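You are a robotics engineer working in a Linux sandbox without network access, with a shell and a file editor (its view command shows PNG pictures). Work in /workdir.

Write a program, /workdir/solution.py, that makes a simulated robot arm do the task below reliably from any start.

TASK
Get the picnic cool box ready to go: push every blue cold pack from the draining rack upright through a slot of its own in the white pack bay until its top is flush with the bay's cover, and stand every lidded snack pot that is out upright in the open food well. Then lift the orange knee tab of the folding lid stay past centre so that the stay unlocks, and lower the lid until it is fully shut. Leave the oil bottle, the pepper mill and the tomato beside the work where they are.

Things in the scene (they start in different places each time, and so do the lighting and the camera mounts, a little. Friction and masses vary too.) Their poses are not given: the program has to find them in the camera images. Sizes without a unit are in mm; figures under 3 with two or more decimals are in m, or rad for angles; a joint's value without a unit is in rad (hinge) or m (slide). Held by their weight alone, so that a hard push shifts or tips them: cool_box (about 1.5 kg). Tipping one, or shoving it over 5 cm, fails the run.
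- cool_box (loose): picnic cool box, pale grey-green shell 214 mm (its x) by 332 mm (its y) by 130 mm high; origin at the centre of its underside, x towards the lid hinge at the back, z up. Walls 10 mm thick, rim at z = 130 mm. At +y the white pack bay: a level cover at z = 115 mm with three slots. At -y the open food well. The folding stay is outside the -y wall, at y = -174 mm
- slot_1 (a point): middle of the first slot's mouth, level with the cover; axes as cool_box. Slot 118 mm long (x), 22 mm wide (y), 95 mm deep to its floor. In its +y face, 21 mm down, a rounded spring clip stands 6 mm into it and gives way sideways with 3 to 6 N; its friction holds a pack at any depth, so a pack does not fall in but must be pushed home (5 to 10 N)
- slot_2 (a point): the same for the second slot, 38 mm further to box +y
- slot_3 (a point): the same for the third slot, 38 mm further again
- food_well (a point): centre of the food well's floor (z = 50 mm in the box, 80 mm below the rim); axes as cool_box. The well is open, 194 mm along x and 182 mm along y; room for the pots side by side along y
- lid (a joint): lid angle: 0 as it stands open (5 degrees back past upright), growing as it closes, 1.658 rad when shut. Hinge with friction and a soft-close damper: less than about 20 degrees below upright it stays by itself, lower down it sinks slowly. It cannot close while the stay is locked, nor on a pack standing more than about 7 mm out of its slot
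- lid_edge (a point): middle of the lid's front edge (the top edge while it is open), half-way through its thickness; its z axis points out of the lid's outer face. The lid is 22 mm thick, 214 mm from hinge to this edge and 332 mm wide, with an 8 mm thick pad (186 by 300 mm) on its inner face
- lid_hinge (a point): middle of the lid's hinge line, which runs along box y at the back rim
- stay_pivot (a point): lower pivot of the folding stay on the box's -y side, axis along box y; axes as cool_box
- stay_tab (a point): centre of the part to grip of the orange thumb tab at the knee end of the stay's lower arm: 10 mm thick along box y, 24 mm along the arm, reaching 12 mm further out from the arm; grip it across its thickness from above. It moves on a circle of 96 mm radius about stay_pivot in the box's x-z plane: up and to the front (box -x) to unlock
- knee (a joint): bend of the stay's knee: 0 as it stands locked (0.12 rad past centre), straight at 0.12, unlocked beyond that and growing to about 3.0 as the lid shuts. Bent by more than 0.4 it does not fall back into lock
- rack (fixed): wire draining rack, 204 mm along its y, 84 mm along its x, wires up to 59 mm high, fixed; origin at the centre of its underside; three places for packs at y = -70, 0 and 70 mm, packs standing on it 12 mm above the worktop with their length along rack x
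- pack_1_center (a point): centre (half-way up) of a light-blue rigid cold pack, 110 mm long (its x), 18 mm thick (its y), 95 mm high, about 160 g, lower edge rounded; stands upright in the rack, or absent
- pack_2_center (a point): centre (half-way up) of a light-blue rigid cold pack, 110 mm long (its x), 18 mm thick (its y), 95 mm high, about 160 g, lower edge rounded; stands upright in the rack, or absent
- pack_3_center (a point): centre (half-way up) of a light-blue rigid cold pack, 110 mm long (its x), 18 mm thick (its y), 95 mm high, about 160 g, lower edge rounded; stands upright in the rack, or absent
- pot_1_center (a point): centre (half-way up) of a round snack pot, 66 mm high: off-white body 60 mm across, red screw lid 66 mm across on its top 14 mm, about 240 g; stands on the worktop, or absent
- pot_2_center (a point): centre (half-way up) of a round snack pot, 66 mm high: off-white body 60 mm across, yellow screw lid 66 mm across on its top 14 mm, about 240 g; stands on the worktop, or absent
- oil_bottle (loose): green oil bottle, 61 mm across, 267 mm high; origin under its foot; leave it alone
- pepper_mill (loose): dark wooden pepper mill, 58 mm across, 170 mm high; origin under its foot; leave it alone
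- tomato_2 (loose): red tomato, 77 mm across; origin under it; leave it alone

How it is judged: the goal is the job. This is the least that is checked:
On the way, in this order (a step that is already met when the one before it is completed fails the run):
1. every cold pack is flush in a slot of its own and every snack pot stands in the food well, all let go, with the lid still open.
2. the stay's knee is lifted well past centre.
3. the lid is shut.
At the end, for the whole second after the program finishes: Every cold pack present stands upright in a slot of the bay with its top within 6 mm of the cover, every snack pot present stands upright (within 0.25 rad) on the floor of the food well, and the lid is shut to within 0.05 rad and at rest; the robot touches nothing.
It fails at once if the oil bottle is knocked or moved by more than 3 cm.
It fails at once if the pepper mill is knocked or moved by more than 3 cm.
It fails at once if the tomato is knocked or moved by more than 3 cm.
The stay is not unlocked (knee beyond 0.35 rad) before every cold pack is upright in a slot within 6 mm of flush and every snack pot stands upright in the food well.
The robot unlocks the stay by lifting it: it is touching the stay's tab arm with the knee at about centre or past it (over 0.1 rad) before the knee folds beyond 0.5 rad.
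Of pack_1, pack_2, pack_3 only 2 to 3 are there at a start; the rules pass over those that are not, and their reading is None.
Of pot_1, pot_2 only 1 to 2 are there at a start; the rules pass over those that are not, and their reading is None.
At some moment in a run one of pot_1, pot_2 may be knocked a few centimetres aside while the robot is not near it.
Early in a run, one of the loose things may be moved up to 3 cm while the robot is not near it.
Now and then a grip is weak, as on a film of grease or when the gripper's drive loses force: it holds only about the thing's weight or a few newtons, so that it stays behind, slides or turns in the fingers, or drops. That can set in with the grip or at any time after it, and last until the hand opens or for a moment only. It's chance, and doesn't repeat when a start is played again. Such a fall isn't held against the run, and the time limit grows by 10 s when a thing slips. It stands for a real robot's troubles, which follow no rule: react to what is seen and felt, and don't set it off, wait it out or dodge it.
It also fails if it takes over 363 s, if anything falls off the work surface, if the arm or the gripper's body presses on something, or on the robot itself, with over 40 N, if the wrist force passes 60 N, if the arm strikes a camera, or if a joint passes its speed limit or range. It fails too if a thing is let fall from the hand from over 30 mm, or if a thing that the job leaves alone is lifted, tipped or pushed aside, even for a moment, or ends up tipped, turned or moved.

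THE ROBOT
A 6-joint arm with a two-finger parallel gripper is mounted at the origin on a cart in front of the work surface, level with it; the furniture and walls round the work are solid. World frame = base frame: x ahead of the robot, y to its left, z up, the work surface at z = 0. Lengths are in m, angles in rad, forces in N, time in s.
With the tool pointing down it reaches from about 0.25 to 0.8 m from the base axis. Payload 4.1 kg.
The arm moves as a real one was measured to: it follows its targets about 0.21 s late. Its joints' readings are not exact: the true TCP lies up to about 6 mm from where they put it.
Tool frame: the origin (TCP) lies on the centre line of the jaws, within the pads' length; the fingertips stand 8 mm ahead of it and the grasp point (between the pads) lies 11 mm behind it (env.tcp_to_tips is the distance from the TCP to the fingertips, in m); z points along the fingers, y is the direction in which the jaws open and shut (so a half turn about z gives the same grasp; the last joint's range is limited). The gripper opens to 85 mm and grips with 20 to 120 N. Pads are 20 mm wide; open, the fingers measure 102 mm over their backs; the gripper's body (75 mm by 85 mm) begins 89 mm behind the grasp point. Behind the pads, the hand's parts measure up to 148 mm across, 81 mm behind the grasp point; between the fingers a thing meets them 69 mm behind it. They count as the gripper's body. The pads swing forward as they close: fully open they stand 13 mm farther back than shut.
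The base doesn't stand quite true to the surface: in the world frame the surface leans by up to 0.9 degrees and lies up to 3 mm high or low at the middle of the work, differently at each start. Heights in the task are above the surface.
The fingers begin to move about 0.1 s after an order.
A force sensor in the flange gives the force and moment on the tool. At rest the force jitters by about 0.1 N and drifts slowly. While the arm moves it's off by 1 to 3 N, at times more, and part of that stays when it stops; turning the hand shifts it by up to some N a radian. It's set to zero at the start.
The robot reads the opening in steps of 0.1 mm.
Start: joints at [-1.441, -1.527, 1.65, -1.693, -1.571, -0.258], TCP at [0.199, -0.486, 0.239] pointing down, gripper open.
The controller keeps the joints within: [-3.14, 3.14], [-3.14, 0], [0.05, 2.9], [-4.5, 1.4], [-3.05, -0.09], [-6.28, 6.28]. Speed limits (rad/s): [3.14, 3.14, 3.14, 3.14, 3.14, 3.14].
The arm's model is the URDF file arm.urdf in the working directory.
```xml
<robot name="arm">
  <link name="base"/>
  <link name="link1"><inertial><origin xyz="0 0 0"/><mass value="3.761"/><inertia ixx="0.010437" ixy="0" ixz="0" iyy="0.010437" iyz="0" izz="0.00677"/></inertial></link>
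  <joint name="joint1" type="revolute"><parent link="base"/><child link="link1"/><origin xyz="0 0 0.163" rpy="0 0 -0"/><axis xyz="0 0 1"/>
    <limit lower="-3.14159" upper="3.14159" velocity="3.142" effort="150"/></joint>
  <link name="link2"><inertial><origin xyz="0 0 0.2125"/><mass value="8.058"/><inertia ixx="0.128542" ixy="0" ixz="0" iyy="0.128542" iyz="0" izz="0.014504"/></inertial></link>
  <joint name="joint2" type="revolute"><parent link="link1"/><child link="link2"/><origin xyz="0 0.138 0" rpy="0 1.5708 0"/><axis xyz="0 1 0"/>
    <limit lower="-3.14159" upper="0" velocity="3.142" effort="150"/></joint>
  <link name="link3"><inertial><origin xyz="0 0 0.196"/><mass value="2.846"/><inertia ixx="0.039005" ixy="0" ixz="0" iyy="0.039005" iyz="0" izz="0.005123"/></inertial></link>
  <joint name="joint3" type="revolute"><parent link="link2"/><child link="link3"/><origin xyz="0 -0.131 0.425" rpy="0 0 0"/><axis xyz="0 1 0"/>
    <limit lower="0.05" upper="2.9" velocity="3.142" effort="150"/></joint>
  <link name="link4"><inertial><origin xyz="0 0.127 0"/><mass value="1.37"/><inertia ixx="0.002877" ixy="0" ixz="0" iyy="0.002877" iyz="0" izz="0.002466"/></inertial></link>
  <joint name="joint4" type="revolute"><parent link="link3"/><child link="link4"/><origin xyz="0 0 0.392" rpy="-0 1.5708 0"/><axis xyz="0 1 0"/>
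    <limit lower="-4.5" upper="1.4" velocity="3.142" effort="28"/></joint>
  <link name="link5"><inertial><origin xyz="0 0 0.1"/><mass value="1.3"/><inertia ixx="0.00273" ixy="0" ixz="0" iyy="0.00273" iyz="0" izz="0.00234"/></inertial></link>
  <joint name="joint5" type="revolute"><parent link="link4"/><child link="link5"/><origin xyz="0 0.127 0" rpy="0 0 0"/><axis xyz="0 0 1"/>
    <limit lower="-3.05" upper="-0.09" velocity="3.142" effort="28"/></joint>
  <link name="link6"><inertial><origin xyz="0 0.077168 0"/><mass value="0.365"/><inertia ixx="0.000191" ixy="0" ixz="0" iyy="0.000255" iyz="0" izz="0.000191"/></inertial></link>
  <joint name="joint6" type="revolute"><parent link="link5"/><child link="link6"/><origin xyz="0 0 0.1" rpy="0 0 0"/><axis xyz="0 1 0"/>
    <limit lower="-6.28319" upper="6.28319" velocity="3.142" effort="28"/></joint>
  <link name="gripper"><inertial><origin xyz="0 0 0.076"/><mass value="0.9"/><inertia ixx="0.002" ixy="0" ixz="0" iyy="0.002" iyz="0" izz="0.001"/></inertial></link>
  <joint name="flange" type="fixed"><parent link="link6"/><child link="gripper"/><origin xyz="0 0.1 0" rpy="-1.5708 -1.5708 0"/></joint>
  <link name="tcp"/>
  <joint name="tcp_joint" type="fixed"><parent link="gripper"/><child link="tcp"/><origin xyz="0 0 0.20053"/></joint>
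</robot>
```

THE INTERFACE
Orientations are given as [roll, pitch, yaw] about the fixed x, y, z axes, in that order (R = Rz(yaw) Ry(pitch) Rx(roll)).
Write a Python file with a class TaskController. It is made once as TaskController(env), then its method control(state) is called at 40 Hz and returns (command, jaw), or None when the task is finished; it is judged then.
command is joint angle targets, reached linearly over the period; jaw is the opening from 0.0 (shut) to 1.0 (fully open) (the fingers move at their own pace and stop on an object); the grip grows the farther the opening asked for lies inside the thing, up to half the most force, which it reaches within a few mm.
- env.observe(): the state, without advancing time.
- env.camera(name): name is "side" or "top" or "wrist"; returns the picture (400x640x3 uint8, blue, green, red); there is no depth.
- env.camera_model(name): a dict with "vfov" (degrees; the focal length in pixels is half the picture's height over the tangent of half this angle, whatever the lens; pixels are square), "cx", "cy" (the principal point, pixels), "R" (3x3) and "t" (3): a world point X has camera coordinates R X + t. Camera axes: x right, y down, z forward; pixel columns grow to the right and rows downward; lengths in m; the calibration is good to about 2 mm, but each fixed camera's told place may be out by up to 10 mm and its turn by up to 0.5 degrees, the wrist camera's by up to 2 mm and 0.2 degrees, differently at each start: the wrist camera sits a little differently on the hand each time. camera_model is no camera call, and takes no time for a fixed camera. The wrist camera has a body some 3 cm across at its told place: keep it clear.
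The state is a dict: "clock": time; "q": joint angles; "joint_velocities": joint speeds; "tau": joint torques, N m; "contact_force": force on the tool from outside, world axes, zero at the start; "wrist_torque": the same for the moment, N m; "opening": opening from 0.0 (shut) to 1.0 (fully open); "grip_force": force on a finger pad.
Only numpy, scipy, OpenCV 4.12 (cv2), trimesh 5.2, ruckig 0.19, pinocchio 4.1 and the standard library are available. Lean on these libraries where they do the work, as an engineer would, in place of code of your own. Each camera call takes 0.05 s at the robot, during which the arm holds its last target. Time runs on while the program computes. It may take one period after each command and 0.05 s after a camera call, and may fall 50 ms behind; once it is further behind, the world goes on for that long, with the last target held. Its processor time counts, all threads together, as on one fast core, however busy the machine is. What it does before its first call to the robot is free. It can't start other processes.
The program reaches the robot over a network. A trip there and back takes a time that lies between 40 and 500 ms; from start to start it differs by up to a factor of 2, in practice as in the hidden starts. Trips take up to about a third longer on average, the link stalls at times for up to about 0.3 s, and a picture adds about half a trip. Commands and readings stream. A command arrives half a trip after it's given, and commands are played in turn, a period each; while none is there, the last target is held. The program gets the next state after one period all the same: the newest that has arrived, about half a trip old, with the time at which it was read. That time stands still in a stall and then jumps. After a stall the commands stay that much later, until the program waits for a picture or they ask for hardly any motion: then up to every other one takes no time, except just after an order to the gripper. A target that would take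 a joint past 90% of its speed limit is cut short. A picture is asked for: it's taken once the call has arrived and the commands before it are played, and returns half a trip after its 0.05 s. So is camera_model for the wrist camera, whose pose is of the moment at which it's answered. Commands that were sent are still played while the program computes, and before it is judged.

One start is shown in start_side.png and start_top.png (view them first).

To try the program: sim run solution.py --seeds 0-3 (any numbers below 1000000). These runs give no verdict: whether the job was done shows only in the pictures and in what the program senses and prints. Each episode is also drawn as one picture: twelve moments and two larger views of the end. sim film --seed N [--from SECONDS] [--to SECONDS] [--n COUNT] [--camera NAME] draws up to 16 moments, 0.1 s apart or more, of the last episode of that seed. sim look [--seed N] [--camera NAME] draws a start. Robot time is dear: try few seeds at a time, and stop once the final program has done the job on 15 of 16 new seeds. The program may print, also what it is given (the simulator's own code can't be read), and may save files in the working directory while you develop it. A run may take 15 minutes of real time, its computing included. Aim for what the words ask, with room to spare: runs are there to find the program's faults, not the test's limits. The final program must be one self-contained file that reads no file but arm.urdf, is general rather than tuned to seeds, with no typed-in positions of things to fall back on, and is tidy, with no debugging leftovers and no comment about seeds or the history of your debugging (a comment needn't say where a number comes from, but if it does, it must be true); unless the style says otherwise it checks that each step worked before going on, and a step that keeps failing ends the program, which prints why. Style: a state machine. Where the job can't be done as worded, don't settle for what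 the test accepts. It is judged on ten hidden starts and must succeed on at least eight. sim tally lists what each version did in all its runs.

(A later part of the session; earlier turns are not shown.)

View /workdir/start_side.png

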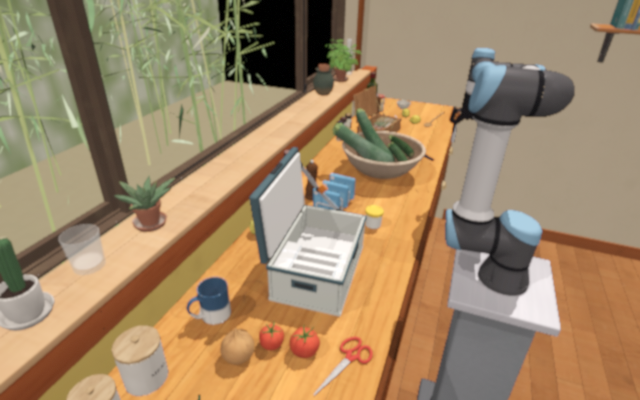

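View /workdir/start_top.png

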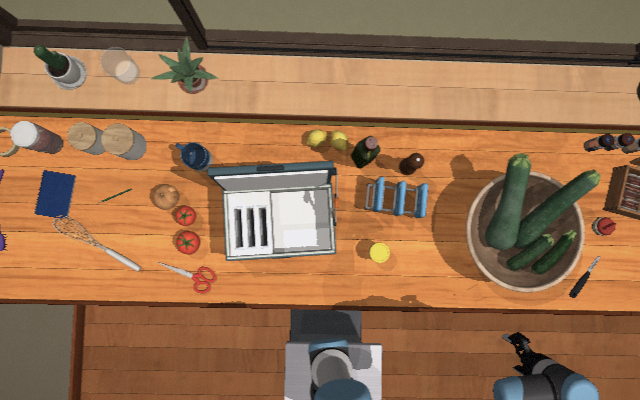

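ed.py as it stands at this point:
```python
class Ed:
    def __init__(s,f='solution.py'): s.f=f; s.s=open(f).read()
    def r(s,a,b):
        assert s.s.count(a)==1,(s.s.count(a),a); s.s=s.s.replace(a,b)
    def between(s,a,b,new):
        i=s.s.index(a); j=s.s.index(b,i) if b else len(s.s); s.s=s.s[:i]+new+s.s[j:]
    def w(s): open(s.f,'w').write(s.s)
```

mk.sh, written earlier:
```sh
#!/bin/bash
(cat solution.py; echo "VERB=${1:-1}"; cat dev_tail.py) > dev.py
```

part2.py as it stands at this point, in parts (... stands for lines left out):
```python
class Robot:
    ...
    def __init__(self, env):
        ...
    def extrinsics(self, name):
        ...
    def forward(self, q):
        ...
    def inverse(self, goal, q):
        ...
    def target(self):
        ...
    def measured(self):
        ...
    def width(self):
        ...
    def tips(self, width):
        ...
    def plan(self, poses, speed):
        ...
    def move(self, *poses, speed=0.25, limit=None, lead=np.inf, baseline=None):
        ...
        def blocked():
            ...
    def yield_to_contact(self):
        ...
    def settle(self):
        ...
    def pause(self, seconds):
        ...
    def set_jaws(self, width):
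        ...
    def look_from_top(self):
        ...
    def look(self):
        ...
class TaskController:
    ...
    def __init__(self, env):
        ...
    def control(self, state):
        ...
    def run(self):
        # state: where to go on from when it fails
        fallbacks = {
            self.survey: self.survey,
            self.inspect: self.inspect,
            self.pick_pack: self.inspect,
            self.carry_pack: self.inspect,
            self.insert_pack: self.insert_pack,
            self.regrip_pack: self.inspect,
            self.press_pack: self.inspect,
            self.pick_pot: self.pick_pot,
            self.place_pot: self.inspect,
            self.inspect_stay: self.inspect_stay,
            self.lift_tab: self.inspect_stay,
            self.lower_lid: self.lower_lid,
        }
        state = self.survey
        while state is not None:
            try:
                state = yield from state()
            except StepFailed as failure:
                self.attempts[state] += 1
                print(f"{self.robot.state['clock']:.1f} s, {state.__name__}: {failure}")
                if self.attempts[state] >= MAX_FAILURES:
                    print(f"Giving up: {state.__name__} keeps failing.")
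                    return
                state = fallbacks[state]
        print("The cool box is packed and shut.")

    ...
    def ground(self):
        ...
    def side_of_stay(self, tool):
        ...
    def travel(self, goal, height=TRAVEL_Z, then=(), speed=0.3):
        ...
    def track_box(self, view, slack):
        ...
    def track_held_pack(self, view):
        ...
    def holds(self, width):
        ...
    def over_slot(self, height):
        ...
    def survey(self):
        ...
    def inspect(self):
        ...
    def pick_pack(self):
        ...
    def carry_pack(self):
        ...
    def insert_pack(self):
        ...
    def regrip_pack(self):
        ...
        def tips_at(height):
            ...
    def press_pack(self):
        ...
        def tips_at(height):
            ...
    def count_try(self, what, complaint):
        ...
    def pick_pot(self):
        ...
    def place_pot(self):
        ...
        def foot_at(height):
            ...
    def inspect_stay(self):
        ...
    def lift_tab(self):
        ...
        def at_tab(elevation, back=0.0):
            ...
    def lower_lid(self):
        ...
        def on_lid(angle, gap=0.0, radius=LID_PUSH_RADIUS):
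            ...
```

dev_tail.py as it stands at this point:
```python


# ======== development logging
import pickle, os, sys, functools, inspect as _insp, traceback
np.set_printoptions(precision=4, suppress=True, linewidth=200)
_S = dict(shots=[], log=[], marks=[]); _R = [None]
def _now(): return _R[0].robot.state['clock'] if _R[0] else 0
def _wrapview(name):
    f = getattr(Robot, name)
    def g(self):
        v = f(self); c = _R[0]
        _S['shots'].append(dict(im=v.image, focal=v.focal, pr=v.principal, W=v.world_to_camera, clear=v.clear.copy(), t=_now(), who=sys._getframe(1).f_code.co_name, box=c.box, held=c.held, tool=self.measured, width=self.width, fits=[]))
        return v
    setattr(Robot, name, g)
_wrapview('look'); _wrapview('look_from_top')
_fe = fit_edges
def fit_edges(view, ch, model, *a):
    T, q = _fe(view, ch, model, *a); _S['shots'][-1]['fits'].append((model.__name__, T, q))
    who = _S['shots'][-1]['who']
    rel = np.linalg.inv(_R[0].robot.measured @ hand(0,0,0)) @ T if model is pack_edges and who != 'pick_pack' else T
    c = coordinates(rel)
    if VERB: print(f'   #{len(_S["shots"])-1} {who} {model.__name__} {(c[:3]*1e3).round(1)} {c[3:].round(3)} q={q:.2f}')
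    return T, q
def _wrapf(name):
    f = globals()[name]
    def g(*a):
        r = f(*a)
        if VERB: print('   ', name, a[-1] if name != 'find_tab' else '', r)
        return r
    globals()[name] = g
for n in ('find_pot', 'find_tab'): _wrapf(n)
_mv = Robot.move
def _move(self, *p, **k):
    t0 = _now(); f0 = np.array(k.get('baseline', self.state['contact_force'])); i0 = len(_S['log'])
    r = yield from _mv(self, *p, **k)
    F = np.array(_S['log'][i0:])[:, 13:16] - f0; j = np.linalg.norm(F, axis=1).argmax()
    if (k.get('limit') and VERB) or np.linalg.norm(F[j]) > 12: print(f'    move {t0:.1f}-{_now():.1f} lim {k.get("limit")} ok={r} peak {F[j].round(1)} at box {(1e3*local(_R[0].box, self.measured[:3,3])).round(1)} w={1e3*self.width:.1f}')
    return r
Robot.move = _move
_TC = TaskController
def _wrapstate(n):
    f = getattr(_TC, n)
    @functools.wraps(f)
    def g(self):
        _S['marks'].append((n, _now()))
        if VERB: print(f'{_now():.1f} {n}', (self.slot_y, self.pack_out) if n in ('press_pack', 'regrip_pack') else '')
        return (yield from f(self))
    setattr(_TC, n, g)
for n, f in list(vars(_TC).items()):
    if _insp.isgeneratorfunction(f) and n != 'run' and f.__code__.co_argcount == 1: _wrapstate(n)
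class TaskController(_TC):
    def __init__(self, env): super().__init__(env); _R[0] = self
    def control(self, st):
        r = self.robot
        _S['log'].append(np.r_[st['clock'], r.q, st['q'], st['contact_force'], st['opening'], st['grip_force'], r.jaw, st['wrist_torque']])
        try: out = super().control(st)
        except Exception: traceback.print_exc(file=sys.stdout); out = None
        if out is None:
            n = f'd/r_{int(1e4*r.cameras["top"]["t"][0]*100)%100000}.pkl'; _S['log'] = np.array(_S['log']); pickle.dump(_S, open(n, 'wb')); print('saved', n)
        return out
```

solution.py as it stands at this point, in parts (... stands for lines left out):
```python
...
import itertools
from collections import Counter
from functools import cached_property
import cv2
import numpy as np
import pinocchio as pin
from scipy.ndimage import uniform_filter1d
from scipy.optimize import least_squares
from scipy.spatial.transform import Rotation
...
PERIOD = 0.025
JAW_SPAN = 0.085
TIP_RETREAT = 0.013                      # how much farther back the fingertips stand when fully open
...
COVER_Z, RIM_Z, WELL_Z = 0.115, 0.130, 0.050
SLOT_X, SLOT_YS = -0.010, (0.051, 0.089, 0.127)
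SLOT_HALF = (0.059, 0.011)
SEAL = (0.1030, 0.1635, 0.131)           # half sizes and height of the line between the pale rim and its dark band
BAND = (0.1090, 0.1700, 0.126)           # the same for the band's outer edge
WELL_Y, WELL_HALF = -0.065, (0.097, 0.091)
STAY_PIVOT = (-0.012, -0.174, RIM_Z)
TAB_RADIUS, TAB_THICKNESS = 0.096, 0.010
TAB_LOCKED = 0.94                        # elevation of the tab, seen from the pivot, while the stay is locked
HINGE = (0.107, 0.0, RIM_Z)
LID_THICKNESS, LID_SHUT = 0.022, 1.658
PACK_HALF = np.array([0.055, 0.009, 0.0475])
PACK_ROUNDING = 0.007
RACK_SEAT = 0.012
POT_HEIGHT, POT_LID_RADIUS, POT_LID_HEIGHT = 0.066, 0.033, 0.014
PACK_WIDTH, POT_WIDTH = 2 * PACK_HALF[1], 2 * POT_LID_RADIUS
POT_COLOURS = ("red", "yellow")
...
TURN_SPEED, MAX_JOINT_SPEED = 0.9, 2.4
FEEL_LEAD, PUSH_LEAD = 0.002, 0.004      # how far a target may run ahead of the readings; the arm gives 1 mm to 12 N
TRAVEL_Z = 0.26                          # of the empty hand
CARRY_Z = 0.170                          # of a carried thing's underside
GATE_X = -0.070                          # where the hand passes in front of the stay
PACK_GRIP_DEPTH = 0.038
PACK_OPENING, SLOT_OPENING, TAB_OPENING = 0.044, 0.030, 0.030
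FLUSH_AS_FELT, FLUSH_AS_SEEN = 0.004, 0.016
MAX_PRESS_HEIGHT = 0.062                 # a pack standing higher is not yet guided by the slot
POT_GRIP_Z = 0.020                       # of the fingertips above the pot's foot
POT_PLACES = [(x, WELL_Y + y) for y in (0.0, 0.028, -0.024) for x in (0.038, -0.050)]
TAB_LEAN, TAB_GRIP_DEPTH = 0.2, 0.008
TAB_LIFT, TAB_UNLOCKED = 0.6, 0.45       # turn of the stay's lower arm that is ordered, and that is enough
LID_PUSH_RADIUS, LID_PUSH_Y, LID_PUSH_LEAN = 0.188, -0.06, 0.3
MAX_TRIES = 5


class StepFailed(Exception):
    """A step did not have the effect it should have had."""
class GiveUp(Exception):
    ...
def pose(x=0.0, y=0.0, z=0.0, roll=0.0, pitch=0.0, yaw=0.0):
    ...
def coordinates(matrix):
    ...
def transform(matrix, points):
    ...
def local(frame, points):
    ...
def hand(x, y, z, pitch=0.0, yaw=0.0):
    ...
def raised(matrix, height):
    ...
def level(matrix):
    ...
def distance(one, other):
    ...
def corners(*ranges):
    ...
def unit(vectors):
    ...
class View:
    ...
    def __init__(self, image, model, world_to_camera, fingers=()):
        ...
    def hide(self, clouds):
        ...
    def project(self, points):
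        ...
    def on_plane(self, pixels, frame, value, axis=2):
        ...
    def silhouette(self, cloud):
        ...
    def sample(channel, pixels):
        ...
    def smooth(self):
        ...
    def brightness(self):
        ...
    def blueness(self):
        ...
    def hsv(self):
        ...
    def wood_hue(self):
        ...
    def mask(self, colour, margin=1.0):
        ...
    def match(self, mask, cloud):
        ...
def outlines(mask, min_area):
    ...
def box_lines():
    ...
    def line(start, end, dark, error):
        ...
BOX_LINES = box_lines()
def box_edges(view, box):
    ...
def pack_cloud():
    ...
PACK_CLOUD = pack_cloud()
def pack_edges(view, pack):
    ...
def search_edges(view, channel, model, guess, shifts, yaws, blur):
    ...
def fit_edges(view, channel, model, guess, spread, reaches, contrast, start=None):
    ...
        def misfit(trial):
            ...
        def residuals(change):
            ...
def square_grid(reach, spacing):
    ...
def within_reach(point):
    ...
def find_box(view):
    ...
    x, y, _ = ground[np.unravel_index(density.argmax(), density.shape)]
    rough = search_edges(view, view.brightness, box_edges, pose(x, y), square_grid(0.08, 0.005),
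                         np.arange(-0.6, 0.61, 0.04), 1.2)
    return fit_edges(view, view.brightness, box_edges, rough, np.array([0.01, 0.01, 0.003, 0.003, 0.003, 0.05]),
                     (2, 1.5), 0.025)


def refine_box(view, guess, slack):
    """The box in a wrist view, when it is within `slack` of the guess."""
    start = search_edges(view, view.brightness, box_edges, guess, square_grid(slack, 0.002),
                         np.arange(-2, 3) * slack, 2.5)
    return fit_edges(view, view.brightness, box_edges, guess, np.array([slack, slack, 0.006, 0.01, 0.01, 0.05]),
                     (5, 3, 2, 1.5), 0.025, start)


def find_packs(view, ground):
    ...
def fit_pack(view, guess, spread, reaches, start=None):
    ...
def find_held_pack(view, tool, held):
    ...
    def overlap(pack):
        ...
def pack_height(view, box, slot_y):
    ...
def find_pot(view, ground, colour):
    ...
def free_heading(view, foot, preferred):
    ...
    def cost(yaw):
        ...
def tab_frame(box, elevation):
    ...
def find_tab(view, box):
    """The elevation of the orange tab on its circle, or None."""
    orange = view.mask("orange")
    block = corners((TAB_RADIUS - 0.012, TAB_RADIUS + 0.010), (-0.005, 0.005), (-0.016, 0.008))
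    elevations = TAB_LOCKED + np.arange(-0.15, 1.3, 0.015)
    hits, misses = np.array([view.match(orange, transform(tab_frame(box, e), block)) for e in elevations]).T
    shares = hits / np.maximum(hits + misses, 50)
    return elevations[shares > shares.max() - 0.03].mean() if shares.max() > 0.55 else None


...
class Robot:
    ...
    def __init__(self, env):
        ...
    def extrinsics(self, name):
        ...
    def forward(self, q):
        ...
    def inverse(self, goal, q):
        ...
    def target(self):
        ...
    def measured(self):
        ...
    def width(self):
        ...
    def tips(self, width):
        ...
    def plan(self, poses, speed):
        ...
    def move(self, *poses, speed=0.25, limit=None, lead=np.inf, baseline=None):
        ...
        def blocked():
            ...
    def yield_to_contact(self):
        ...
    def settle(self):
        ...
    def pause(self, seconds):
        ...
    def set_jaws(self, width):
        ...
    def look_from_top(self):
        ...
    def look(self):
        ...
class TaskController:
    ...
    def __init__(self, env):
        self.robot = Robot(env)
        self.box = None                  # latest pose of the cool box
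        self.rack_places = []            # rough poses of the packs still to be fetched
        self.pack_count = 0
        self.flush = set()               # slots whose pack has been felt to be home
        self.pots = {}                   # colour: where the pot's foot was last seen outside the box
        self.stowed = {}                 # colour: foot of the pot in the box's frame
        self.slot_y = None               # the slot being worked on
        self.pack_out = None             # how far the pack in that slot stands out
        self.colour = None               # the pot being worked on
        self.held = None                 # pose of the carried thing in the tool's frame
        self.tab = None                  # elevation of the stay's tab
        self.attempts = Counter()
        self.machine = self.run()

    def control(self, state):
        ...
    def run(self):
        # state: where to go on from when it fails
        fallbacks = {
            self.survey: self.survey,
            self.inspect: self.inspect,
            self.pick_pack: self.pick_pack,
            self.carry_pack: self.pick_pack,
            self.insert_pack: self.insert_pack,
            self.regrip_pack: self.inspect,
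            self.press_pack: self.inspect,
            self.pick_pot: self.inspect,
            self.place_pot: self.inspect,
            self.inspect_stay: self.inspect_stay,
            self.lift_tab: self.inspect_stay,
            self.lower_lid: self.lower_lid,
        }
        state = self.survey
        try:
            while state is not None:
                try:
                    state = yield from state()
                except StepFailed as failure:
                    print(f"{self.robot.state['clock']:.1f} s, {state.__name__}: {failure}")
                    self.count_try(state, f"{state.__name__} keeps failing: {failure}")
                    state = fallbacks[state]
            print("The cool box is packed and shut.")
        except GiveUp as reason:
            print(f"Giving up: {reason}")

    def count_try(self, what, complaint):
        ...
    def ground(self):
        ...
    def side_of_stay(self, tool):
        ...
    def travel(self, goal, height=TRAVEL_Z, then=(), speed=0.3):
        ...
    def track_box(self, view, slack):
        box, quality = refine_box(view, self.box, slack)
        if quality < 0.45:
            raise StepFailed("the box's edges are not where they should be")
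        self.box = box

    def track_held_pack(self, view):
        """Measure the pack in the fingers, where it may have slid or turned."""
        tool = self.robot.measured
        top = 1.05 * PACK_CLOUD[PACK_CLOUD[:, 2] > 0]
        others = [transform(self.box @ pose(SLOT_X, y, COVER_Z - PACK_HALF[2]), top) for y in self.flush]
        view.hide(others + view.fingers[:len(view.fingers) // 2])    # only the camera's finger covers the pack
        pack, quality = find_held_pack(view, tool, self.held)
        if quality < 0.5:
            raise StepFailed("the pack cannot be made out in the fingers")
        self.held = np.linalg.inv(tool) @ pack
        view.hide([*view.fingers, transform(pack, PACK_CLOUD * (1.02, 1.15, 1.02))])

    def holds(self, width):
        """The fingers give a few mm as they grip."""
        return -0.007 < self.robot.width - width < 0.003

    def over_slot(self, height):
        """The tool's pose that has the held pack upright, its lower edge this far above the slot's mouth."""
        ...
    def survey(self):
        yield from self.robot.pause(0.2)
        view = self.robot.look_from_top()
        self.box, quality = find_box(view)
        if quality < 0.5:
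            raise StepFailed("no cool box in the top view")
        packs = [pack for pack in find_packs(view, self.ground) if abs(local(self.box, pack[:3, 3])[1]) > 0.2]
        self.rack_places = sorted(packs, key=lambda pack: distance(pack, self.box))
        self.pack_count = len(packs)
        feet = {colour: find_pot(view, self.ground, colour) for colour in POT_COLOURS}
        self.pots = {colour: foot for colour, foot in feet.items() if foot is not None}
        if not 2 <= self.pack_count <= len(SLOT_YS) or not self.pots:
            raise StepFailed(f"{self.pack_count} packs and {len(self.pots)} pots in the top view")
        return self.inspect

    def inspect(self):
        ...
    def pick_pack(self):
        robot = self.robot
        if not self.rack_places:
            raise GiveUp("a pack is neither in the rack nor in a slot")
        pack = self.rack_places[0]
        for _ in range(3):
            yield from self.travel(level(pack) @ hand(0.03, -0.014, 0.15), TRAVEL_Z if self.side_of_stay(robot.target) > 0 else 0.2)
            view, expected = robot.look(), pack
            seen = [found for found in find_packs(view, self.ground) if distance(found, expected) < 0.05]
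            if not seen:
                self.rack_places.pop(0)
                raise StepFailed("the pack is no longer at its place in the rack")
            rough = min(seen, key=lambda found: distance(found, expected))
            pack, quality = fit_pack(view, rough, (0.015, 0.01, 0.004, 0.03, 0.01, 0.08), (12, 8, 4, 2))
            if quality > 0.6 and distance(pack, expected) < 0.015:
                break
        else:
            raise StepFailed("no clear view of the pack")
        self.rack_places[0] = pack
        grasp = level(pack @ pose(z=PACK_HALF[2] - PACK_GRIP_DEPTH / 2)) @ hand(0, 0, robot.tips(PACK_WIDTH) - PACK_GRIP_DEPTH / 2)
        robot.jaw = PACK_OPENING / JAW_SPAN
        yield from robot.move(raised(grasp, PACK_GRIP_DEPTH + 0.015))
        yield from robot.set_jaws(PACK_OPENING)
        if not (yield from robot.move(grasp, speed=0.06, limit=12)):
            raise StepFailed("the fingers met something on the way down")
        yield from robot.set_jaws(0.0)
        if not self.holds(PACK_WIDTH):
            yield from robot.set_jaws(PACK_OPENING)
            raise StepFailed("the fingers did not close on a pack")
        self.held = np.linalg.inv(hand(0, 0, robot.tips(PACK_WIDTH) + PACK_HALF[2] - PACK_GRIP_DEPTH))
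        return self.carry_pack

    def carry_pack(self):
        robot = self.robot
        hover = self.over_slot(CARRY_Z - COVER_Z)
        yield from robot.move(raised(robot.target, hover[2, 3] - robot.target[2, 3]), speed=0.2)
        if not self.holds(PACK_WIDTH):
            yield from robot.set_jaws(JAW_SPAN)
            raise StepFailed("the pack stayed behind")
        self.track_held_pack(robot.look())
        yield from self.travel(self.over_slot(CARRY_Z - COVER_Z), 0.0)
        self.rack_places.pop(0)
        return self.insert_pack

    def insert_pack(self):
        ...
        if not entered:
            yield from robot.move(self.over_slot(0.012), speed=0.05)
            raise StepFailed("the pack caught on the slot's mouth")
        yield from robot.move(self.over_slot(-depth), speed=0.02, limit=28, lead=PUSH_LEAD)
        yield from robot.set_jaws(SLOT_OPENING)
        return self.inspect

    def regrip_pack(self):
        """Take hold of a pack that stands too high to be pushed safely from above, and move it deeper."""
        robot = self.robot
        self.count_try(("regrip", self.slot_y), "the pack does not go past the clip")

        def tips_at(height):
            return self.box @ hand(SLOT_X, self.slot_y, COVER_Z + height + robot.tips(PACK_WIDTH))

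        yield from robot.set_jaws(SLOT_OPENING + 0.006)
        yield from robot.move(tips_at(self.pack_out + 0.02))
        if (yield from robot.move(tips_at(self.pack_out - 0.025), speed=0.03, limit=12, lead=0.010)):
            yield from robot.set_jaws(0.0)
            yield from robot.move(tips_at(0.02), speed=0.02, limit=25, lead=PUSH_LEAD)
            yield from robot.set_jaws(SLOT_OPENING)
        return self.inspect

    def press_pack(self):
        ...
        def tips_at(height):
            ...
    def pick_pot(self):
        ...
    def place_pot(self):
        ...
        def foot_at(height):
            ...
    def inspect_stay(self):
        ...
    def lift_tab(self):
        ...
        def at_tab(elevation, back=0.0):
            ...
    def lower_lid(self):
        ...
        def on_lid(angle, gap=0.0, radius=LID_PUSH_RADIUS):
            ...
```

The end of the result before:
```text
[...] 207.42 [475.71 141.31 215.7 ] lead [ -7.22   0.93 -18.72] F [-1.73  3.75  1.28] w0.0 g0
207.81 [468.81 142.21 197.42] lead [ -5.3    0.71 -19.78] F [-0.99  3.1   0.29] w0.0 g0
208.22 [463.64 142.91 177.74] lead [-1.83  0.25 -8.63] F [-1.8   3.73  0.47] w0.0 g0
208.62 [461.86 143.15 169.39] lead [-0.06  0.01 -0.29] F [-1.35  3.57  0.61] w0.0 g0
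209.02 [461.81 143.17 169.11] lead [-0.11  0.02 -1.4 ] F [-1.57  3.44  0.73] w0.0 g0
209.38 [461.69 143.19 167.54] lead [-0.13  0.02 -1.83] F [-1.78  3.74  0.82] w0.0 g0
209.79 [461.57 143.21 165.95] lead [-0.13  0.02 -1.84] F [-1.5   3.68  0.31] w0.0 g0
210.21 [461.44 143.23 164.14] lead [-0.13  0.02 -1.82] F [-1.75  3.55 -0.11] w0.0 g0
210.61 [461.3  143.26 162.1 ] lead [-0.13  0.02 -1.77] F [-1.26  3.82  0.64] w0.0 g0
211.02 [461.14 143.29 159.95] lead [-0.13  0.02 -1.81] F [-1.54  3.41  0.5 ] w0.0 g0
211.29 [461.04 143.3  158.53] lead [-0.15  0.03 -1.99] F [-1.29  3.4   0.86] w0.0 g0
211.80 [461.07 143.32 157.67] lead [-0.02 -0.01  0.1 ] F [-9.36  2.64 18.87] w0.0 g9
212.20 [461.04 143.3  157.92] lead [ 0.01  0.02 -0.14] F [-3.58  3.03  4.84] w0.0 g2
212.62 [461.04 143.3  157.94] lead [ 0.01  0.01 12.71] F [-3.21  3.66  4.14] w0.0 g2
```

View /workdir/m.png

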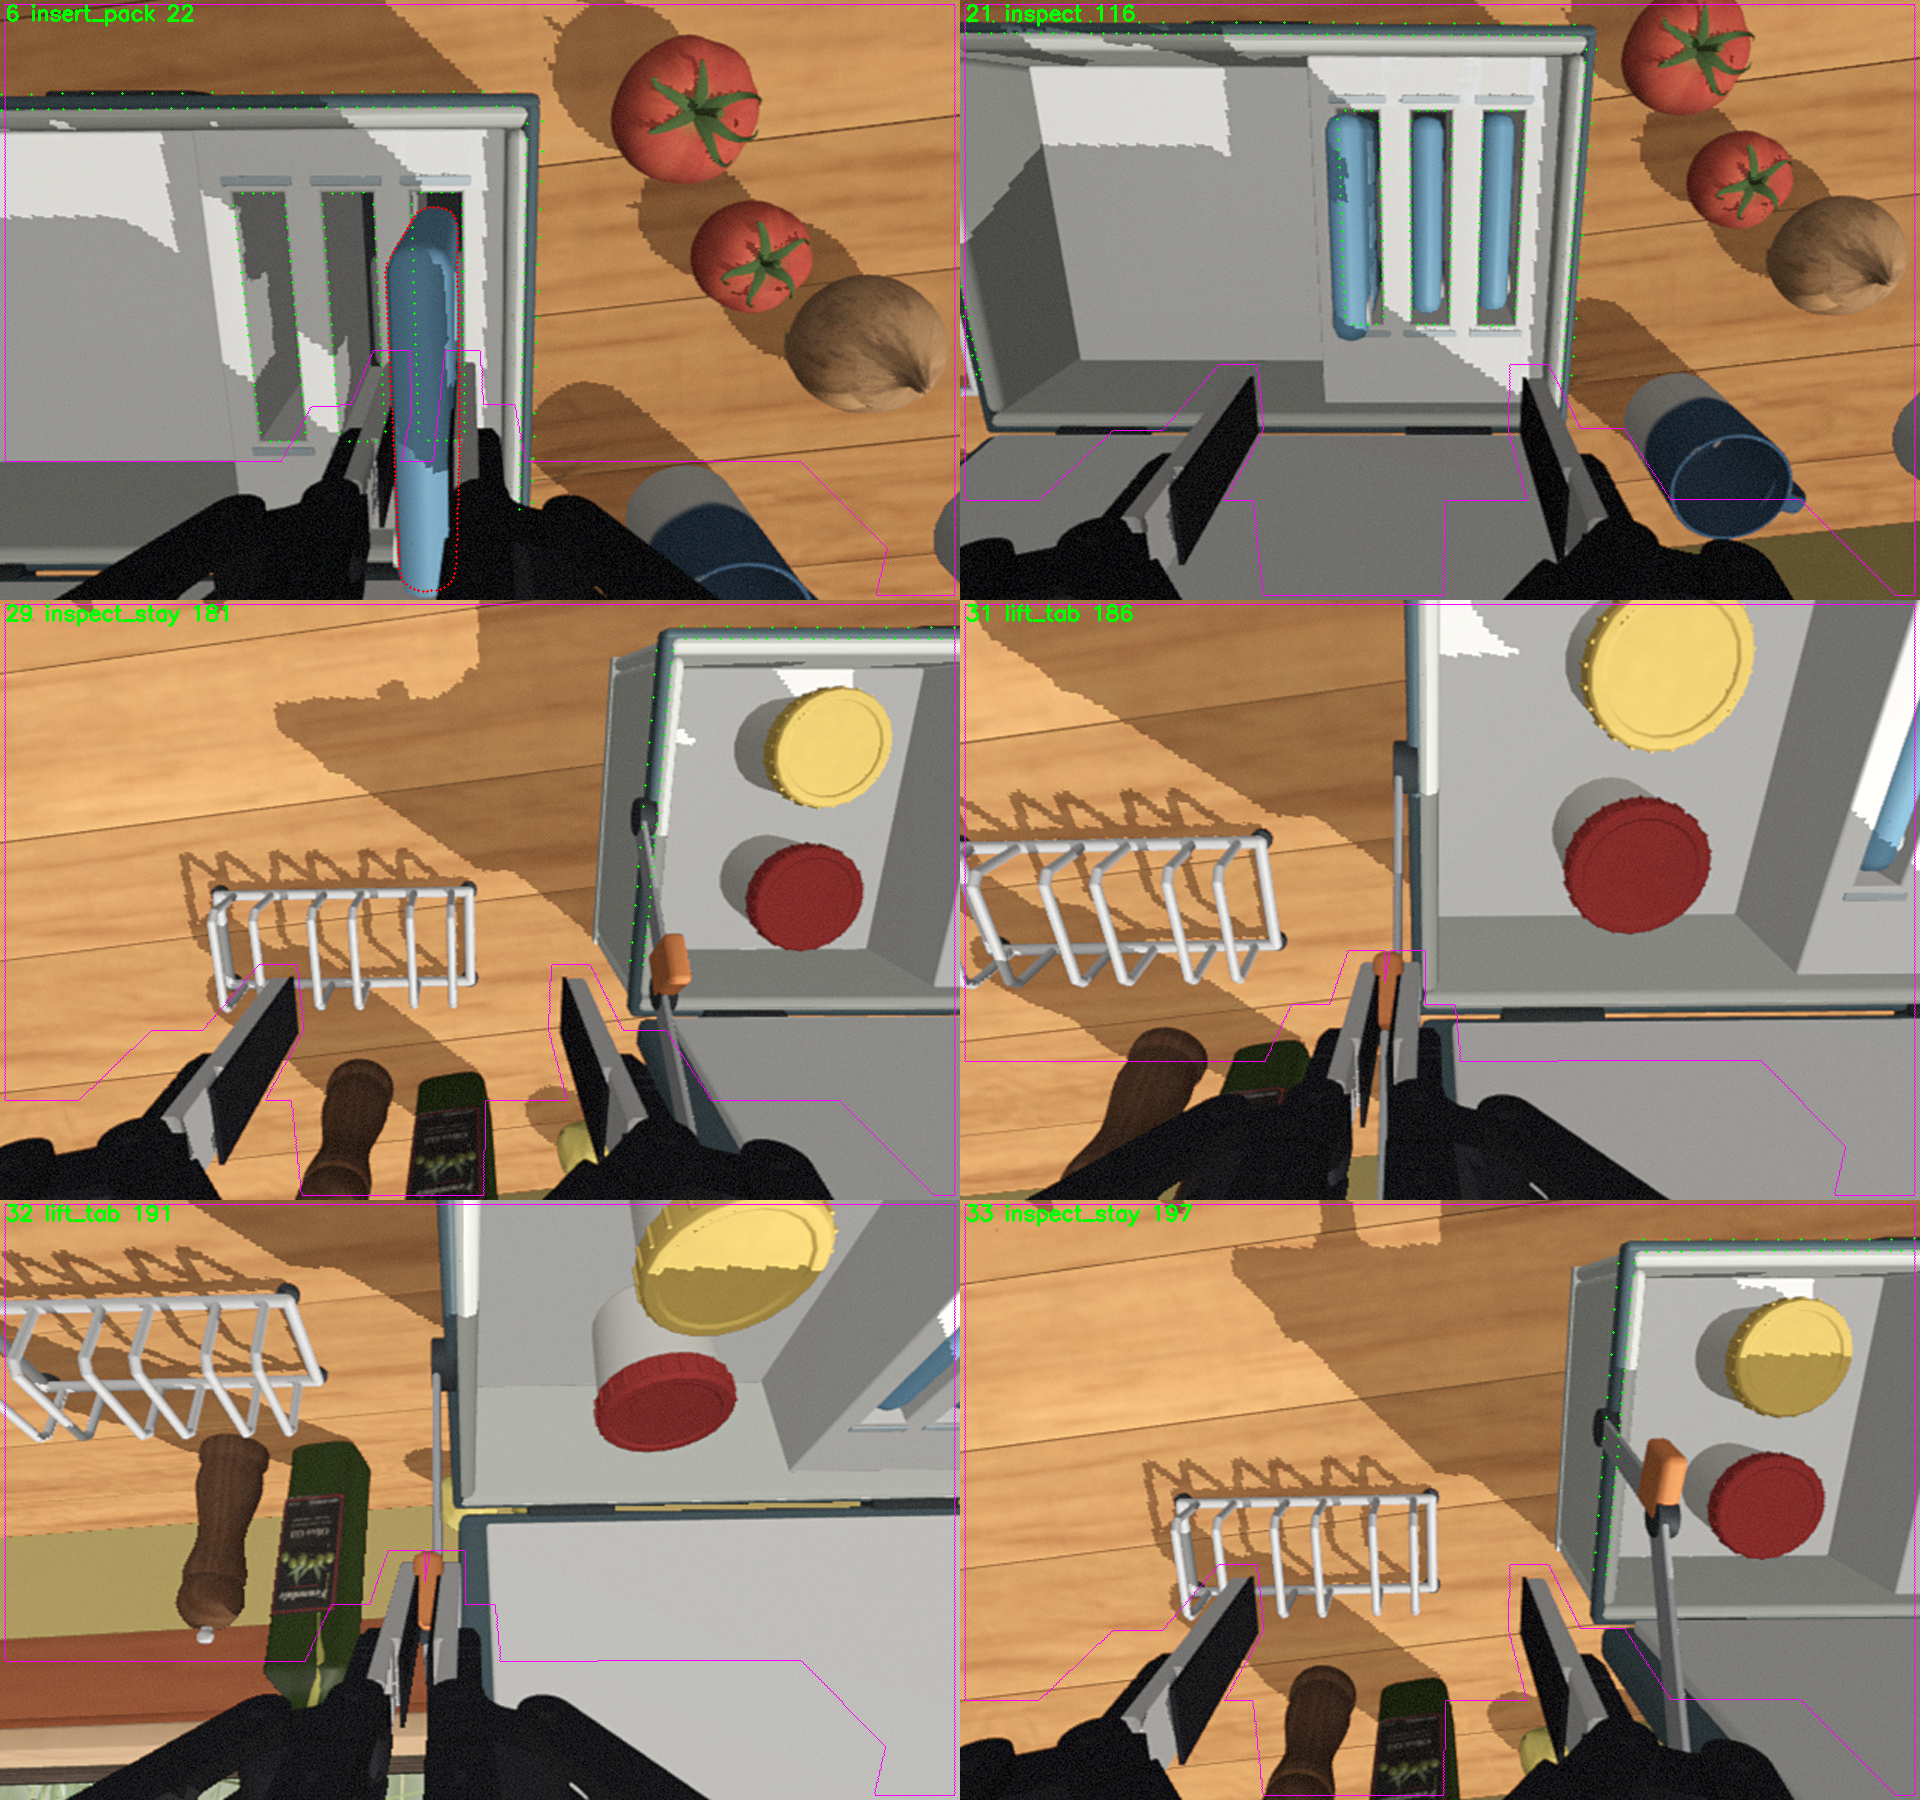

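```bash
cd /workdir; python - <<'E'
from ed import Ed
e=Ed()
e.s=''.join(l for l in e.s.splitlines(True) if '#DBG' not in l)
e.r("def refine_box(view, guess, slack):","def refine_box(view, guess, slack, tilt):")
e.r('when it is within `slack` of the guess."""','when it is within `slack` of the guess and its lean within `tilt`."""')
e.r("[slack, slack, 0.006, 0.01, 0.01, 0.05]","[slack, slack, 0.005, tilt, tilt, 0.05]")
e.r('''        box, quality = refine_box(view, self.box, slack)
''','''        """The box's lean is taken from the first close look, while the empty slots show it best."""
        box, quality = refine_box(view, self.box, slack, 0.0005 if self.lean_known else 0.01)
''')
e.r("        self.box = box\n","        self.box, self.lean_known = box, True\n")
e.r("        self.rack_places = [] ","        self.lean_known = False\n        self.rack_places = [] ")
e.between("    elevations = TAB_LOCKED + np.arange","\n\n# ----",'''    trials = corners(TAB_LOCKED + np.arange(-0.14, 1.3, 0.02), np.arange(-0.008, 0.009, 0.002))
    hits, misses = np.array([view.match(orange, transform(tab_frame(box, elevation), block + (0, aside, 0)))
                             for elevation, aside in trials]).T
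    shares = hits / np.maximum(hits + misses, 50)
    return trials[shares > shares.max() - 0.03, 0].mean() if shares.max() > 0.4 else None
''')
e.r("TAB_LEAN, TAB_GRIP_DEPTH = 0.2, 0.008","TAB_LEAN, TAB_GRIP_DEPTH = 0.1, 0.009")
e.r("TAB_LIFT, TAB_UNLOCKED = 0.6, 0.45 ","TAB_LIFT, TAB_UNLOCKED = 0.6, 0.48 ")
e.r("self.pick_pack: self.pick_pack,\n            self.carry_pack: self.pick_pack,\n            self.insert_pack: self.insert_pack,",
"self.pick_pack: self.inspect,\n            self.carry_pack: self.return_pack,\n            self.insert_pack: self.return_pack,\n            self.return_pack: self.return_pack,")
e.r('''        self.held = np.linalg.inv(tool) @ pack
''','''        self.held = np.linalg.inv(tool) @ pack
        turn = coordinates(hand(0, 0, 0) @ self.held)[4]
        if abs(turn) > MAX_PACK_TURN:
            raise StepFailed(f"the pack has turned by {turn:.2f} rad in the fingers")
''')
e.r('''        tool = self.robot.measured
        top =''','''        if not self.holds(PACK_WIDTH):
            raise StepFailed("the pack has slipped out of the fingers")
        tool = self.robot.measured
        top =''')
e.r("POT_GRIP_Z =","MAX_PACK_TURN = 0.2                      # in the fingers; the hand has no room to lean further\nPOT_GRIP_Z =")
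e.r("        self.held = None                 # pose of the carried thing in the tool's frame\n","        self.grasp = None                # the tool's pose when it took the pack\n        self.held = None                 # pose of that pack in the tool's frame\n")
e.r('''        packs = [pack for pack in find_packs(view, self.ground) if abs(local(self.box, pack[:3, 3])[1]) > 0.2]
        self.rack_places = sorted(packs, key=lambda pack: distance(pack, self.box))
        self.pack_count = len(packs)
''','''        self.rack_places = self.packs_outside(view)
        self.pack_count = len(self.rack_places)
''')
e.r('''    def holds(self''','''    def packs_outside(self, view):
        packs = [pack for pack in find_packs(view, self.ground) if abs(local(self.box, pack[:3, 3])[1]) > 0.2]
        return sorted(packs, key=lambda pack: distance(pack, self.box))

    def holds(self''')
e.r('''        if not self.rack_places:
            raise GiveUp("a pack is neither in the rack nor in a slot")
''','''        self.rack_places = self.rack_places or self.packs_outside(robot.look_from_top())
        if not self.rack_places:
            raise GiveUp("a pack has fallen over; lying flat it is too wide for the gripper")
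''')
e.between("        self.held = np.linalg.inv(hand(0, 0, robot.tips(PACK_WIDTH)","    def regrip_pack",'''        self.grasp = grasp
        self.held = np.linalg.inv(hand(0, 0, robot.tips(PACK_WIDTH) + PACK_HALF[2] - PACK_GRIP_DEPTH))
        return self.carry_pack

    def carry_pack(self):
        robot = self.robot
        yield from robot.move(raised(self.grasp, CARRY_Z - RACK_SEAT), speed=0.2)
        self.track_held_pack(robot.look())
        yield from self.travel(self.over_slot(CARRY_Z - COVER_Z), 0.0)
        return self.insert_pack

    def insert_pack(self):
        """Line the held pack up with its slot, both seen in one picture, and push it in as far as the fingers go."""
        robot = self.robot
        for _ in range(5):
            view = robot.look()
            self.track_held_pack(view)
            self.track_box(view, 0.004)
            if distance(robot.target, self.over_slot(0.012)) < 0.005:
                yield from robot.move(self.over_slot(0.005), speed=0.05)
                if (yield from robot.move(self.over_slot(-0.008), speed=0.008, limit=10, lead=FEEL_LEAD)):
                    break
            yield from robot.move(self.over_slot(0.012), speed=0.1)
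        else:
            raise StepFailed("the pack does not find the slot's mouth")
        room = local(self.box, self.over_slot(0.0)[:3, 3])[2] - robot.tips(PACK_WIDTH) - COVER_Z - 0.007
        yield from robot.move(self.over_slot(-min(room, 0.08)), speed=0.02, limit=28, lead=PUSH_LEAD)
        yield from robot.set_jaws(SLOT_OPENING)
        self.rack_places.pop(0)
        return self.inspect

    def return_pack(self):
        """Stand a badly held pack back in the rack, to take it afresh."""
        robot = self.robot
        if self.holds(PACK_WIDTH):
            yield from self.travel(raised(self.grasp, CARRY_Z), 0.0, then=[raised(self.grasp, 0.1)], speed=0.2)
            yield from robot.move(self.grasp, speed=0.02, limit=8, lead=PUSH_LEAD)
        yield from robot.set_jaws(PACK_OPENING)
        return self.pick_pack if self.side_of_stay(robot.target) < 0 else self.inspect

''')
e.r('''            yield from self.travel(level(pack) @ hand(0.03, -0.014, 0.15), TRAVEL_Z if self.side_of_stay(robot.target) > 0 else 0.2)
''','''            yield from self.travel(level(pack) @ hand(0.03, -0.014, 0.15), 0.2)
            yield from robot.set_jaws(JAW_SPAN)
''')
e.w()
e=Ed('dev_tail.py')
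e.r("        try: out = super().control(st)","""        g = st['grip_force']; hold = r.jaw == 0 and st['opening'] > .03 and abs(st['opening'] - _S['log'][max(-8, -len(_S['log']))][16]) < .03
        if hold and g < 50 and abs(g - _G[0]) > 8: print(f'  GRIP {st["clock"]:.1f} {_S["marks"][-1][0]} g={g:.1f} w={r.width*1e3:.1f}'); _G[0] = g
        if g > 58: _G[0] = 62
        try: out = super().control(st)""")
e.r("_R = [None]","_R = [None]; _G = [62]")
e.r("or np.linalg.norm(F[j]) > 12:","or np.linalg.norm(F[j]) > (12 if VERB else 30):")
e.r("    if VERB: print(f'   #","    if VERB or q < .75: print(f'   #")
e.r("print('saved', n)","print('saved', n, 'qrange', _S['log'][:,1:7].min(0).round(2), _S['log'][:,1:7].max(0).round(2), ' '.join(f'{a[:9]}@{b:.0f}' for a,b in _S['marks'] if a!='inspect'))")
e.w()
E
./mk.sh 0; time sim run dev.py --seeds 1,20,23,25,6,17,100,101
```

```text
seed 1: ran (189.1 s, 1.99 s of it while the program computed)
  peaks (forces smoothed over 0.04 s; joint_speed as a share of its limit): {'wrist_N': 23.54, 'joint_speed': 0.49}
  printed:
      GRIP 13.7 pick_pack g=0.0 w=44.0
      GRIP 33.8 press_pack g=0.0 w=84.9
      GRIP 73.3 press_pack g=0.0 w=84.9
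      GRIP 113.6 press_pack g=0.0 w=84.9
      GRIP 158.7 lift_tab g=0.0 w=30.1
      GRIP 170.3 lower_lid g=0.0 w=84.9
    The cool box is packed and shut.
    saved d/r_83281.pkl qrange [-1.44 -1.9   0.92 -2.7  -1.57 -0.26] [ 0.34 -1.06  2.22 -1.29 -1.27  3.37] survey@0 pick_pack@5 carry_pac@14 insert_pa@20 press_pac@33 pick_pack@45 carry_pac@54 insert_pa@59 press_pac@73 pick_pack@85 carry_pac@94 insert_pa@99 press_pac@113 pick_pot@127 place_pot@136 inspect_s@152 lift_tab@155 inspect_s@166 lower_lid@170
seed 20: ran (167.42 s, 1.88 s of it while the program computed)
  peaks (forces smoothed over 0.04 s; joint_speed as a share of its limit): {'wrist_N': 26.65, 'joint_speed': 0.47}
  printed:
      GRIP 12.5 pick_pack g=0.0 w=44.0
      GRIP 15.4 carry_pack g=14.9 w=15.5
      GRIP 32.9 press_pack g=0.0 w=84.9
      GRIP 71.6 press_pack g=0.0 w=84.9
      GRIP 114.8 pick_pot g=0.0 w=84.9
      GRIP 137.4 lift_tab g=0.0 w=30.1
      GRIP 148.7 lower_lid g=0.0 w=84.9
    The cool box is packed and shut.
    saved d/r_53275.pkl qrange [-1.44 -2.    1.03 -2.72 -1.58 -0.26] [ 0.25 -1.11  2.29 -1.33 -1.31  3.38] survey@0 pick_pack@6 carry_pac@13 insert_pa@18 press_pac@32 pick_pack@44 carry_pac@52 insert_pa@57 press_pac@71 pick_pot@84 place_pot@92 pick_pot@107 place_pot@116 inspect_s@131 lift_tab@134 inspect_s@145 lower_lid@148
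seed 23: ran (147.08 s, 1.71 s of it while the program computed)
  peaks (forces smoothed over 0.04 s; joint_speed as a share of its limit): {'wrist_N': 25.07, 'joint_speed': 0.47}
  printed:
      GRIP 13.0 pick_pack g=0.0 w=44.0
      GRIP 33.1 press_pack g=0.0 w=84.9
      GRIP 73.0 press_pack g=0.0 w=84.9
      GRIP 117.2 lift_tab g=0.0 w=30.1
      GRIP 128.7 lower_lid g=0.0 w=84.9
    The cool box is packed and shut.
    saved d/r_32303.pkl qrange [-1.44 -1.98  0.99 -2.76 -1.6  -0.26] [ 0.26 -1.08  2.29 -1.34 -1.45  3.49] survey@0 pick_pack@6 carry_pac@14 insert_pa@19 press_pac@33 pick_pack@45 carry_pac@53 insert_pa@59 press_pac@73 pick_pot@86 place_pot@95 inspect_s@110 lift_tab@113 inspect_s@125 lower_lid@128
seed 25: ran (165.37 s, 2.18 s of it while the program computed)
  peaks (forces smoothed over 0.04 s; joint_speed as a share of its limit): {'wrist_N': 25.84, 'joint_speed': 0.46}
  printed:
       #2 pick_pack pack_edges [ 609.4 -228.6   60.2] [-0.003  0.006  0.105] q=0.73
      GRIP 13.0 pick_pack g=0.0 w=44.0
      GRIP 33.3 press_pack g=0.0 w=84.9
       #8 pick_pack pack_edges [ 602.4 -299.5   59.2] [-0.01   0.011  0.095] q=0.65
      GRIP 74.0 press_pack g=0.0 w=84.9
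      GRIP 96.4 place_pot g=32.5 w=63.6
      GRIP 96.7 place_pot g=24.4 w=64.7
      GRIP 96.9 place_pot g=16.2 w=64.7
      GRIP 97.0 place_pot g=24.3 w=64.0
    100.3 s, place_pot: the pot slipped out of the fingers
      GRIP 111.7 pick_pot g=0.0 w=84.9
      GRIP 135.4 lift_tab g=0.0 w=30.1
      GRIP 146.7 lower_lid g=0.0 w=84.9
    The cool box is packed and shut.
    saved d/r_37772.pkl qrange [-1.44 -2.02  1.05 -2.69 -1.58 -0.26] [ 0.21 -1.08  2.3  -1.33 -1.3   3.38] survey@0 pick_pack@6 carry_pac@14 insert_pa@19 press_pac@33 pick_pack@45 carry_pac@54 insert_pa@59 press_pac@73 pick_pot@87 place_pot@96 pick_pot@103 place_pot@112 inspect_s@128 lift_tab@131 inspect_s@143 lower_lid@146
seed 6: ran (186.26 s, 3.17 s of it while the program computed)
  peaks (forces smoothed over 0.04 s; joint_speed as a share of its limit): {'wrist_N': 22.63, 'joint_speed': 0.46}
  printed:
      GRIP 12.8 pick_pack g=0.0 w=44.0
      GRIP 34.0 press_pack g=0.0 w=84.9
      GRIP 74.2 press_pack g=0.0 w=84.9
      GRIP 115.4 press_pack g=0.0 w=84.9
    157.0 s, pick_pot: the yellow pot is not standing where it was
    164.9 s, pick_pot: the yellow pot is not standing where it was
    172.8 s, pick_pot: the yellow pot is not standing where it was
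    180.6 s, pick_pot: the yellow pot is not standing where it was
    Giving up: the yellow pot does not get into the well
    saved d/r_46298.pkl qrange [-1.44 -1.76  1.03 -2.28 -1.57 -0.26] [ 0.29 -1.01  2.15 -1.55 -1.56  3.46] survey@0 pick_pack@6 carry_pac@14 insert_pa@19 press_pac@33 pick_pack@46 carry_pac@54 insert_pa@59 press_pac@73 pick_pack@86 carry_pac@95 insert_pa@100 press_pac@115 pick_pot@129 place_pot@138 pick_pot@153 pick_pot@161 pick_pot@169 pick_pot@177 pick_pot@184
seed 17: ran (143.67 s, 1.96 s of it while the program computed)
  peaks (forces smoothed over 0.04 s; joint_speed as a share of its limit): {'wrist_N': 22.22, 'joint_speed': 0.46}
  printed:
      GRIP 13.6 pick_pack g=0.0 w=44.0
      GRIP 33.0 press_pack g=0.0 w=84.9
      GRIP 71.9 press_pack g=0.0 w=84.9
      GRIP 114.0 lift_tab g=0.0 w=30.1
      GRIP 125.2 lower_lid g=0.0 w=84.9
    The cool box is packed and shut.
    saved d/r_91645.pkl qrange [-1.44 -1.95  0.97 -2.72 -1.57 -0.26] [ 0.21 -1.13  2.26 -1.3  -1.31  3.37] survey@0 pick_pack@6 carry_pac@14 insert_pa@19 press_pac@32 pick_pack@44 carry_pac@53 insert_pa@58 press_pac@71 pick_pot@84 place_pot@93 inspect_s@107 lift_tab@110 inspect_s@121 lower_lid@125
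seed 100: ran (147.72 s, 1.82 s of it while the program computed)
  peaks (forces smoothed over 0.04 s; joint_speed as a share of its limit): {'wrist_N': 23.34, 'joint_speed': 0.46}
  printed:
      GRIP 12.8 pick_pack g=0.0 w=44.0
      GRIP 33.5 press_pack g=0.0 w=84.9
      GRIP 73.7 press_pack g=0.0 w=84.9
      GRIP 117.8 lift_tab g=0.0 w=30.1
      GRIP 129.3 lower_lid g=0.0 w=84.9
    The cool box is packed and shut.
    saved d/r_28467.pkl qrange [-1.44 -1.96  0.97 -2.75 -1.6  -0.26] [ 0.25 -0.98  2.28 -1.33 -1.46  3.49] survey@0 pick_pack@6 carry_pac@14 insert_pa@19 press_pac@33 pick_pack@45 carry_pac@53 insert_pa@59 press_pac@73 pick_pot@86 place_pot@96 inspect_s@111 lift_tab@114 inspect_s@126 lower_lid@129
seed 101: ran (144.71 s, 1.88 s of it while the program computed)
  peaks (forces smoothed over 0.04 s; joint_speed as a share of its limit): {'wrist_N': 21.65, 'joint_speed': 0.47}
  printed:
      GRIP 12.6 pick_pack g=0.0 w=44.0
      GRIP 32.2 press_pack g=0.0 w=84.9
      GRIP 71.1 press_pack g=0.0 w=84.9
      GRIP 114.8 lift_tab g=0.0 w=30.1
      GRIP 125.9 lower_lid g=0.0 w=84.9
    The cool box is packed and shut.
    saved d/r_43590.pkl qrange [-1.44 -1.92  0.96 -2.75 -1.57 -0.26] [ 0.23 -1.09  2.25 -1.32 -1.3   3.35] survey@0 pick_pack@6 carry_pac@13 insert_pa@18 press_pac@32 pick_pack@44 carry_pac@51 insert_pa@56 press_pac@71 pick_pot@84 place_pot@93 inspect_s@108 lift_tab@111 inspect_s@122 lower_lid@126
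seed 1 drawn, picture: /workdir/pics/film_15_1.png
seed 6 drawn, picture: /workdir/pics/film_15_6.png
seed 17 drawn, picture: /workdir/pics/film_15_17.png
seed 20 drawn, picture: /workdir/pics/film_15_20.png
seed 23 drawn, picture: /workdir/pics/film_15_23.png
seed 25 drawn, picture: /workdir/pics/film_15_25.png
seed 100 drawn, picture: /workdir/pics/film_15_100.png
seed 101 drawn, picture: /workdir/pics/film_15_101.png
8 run

real	10m55.090s
user	0m0.031s
sys	0m0.008s
```

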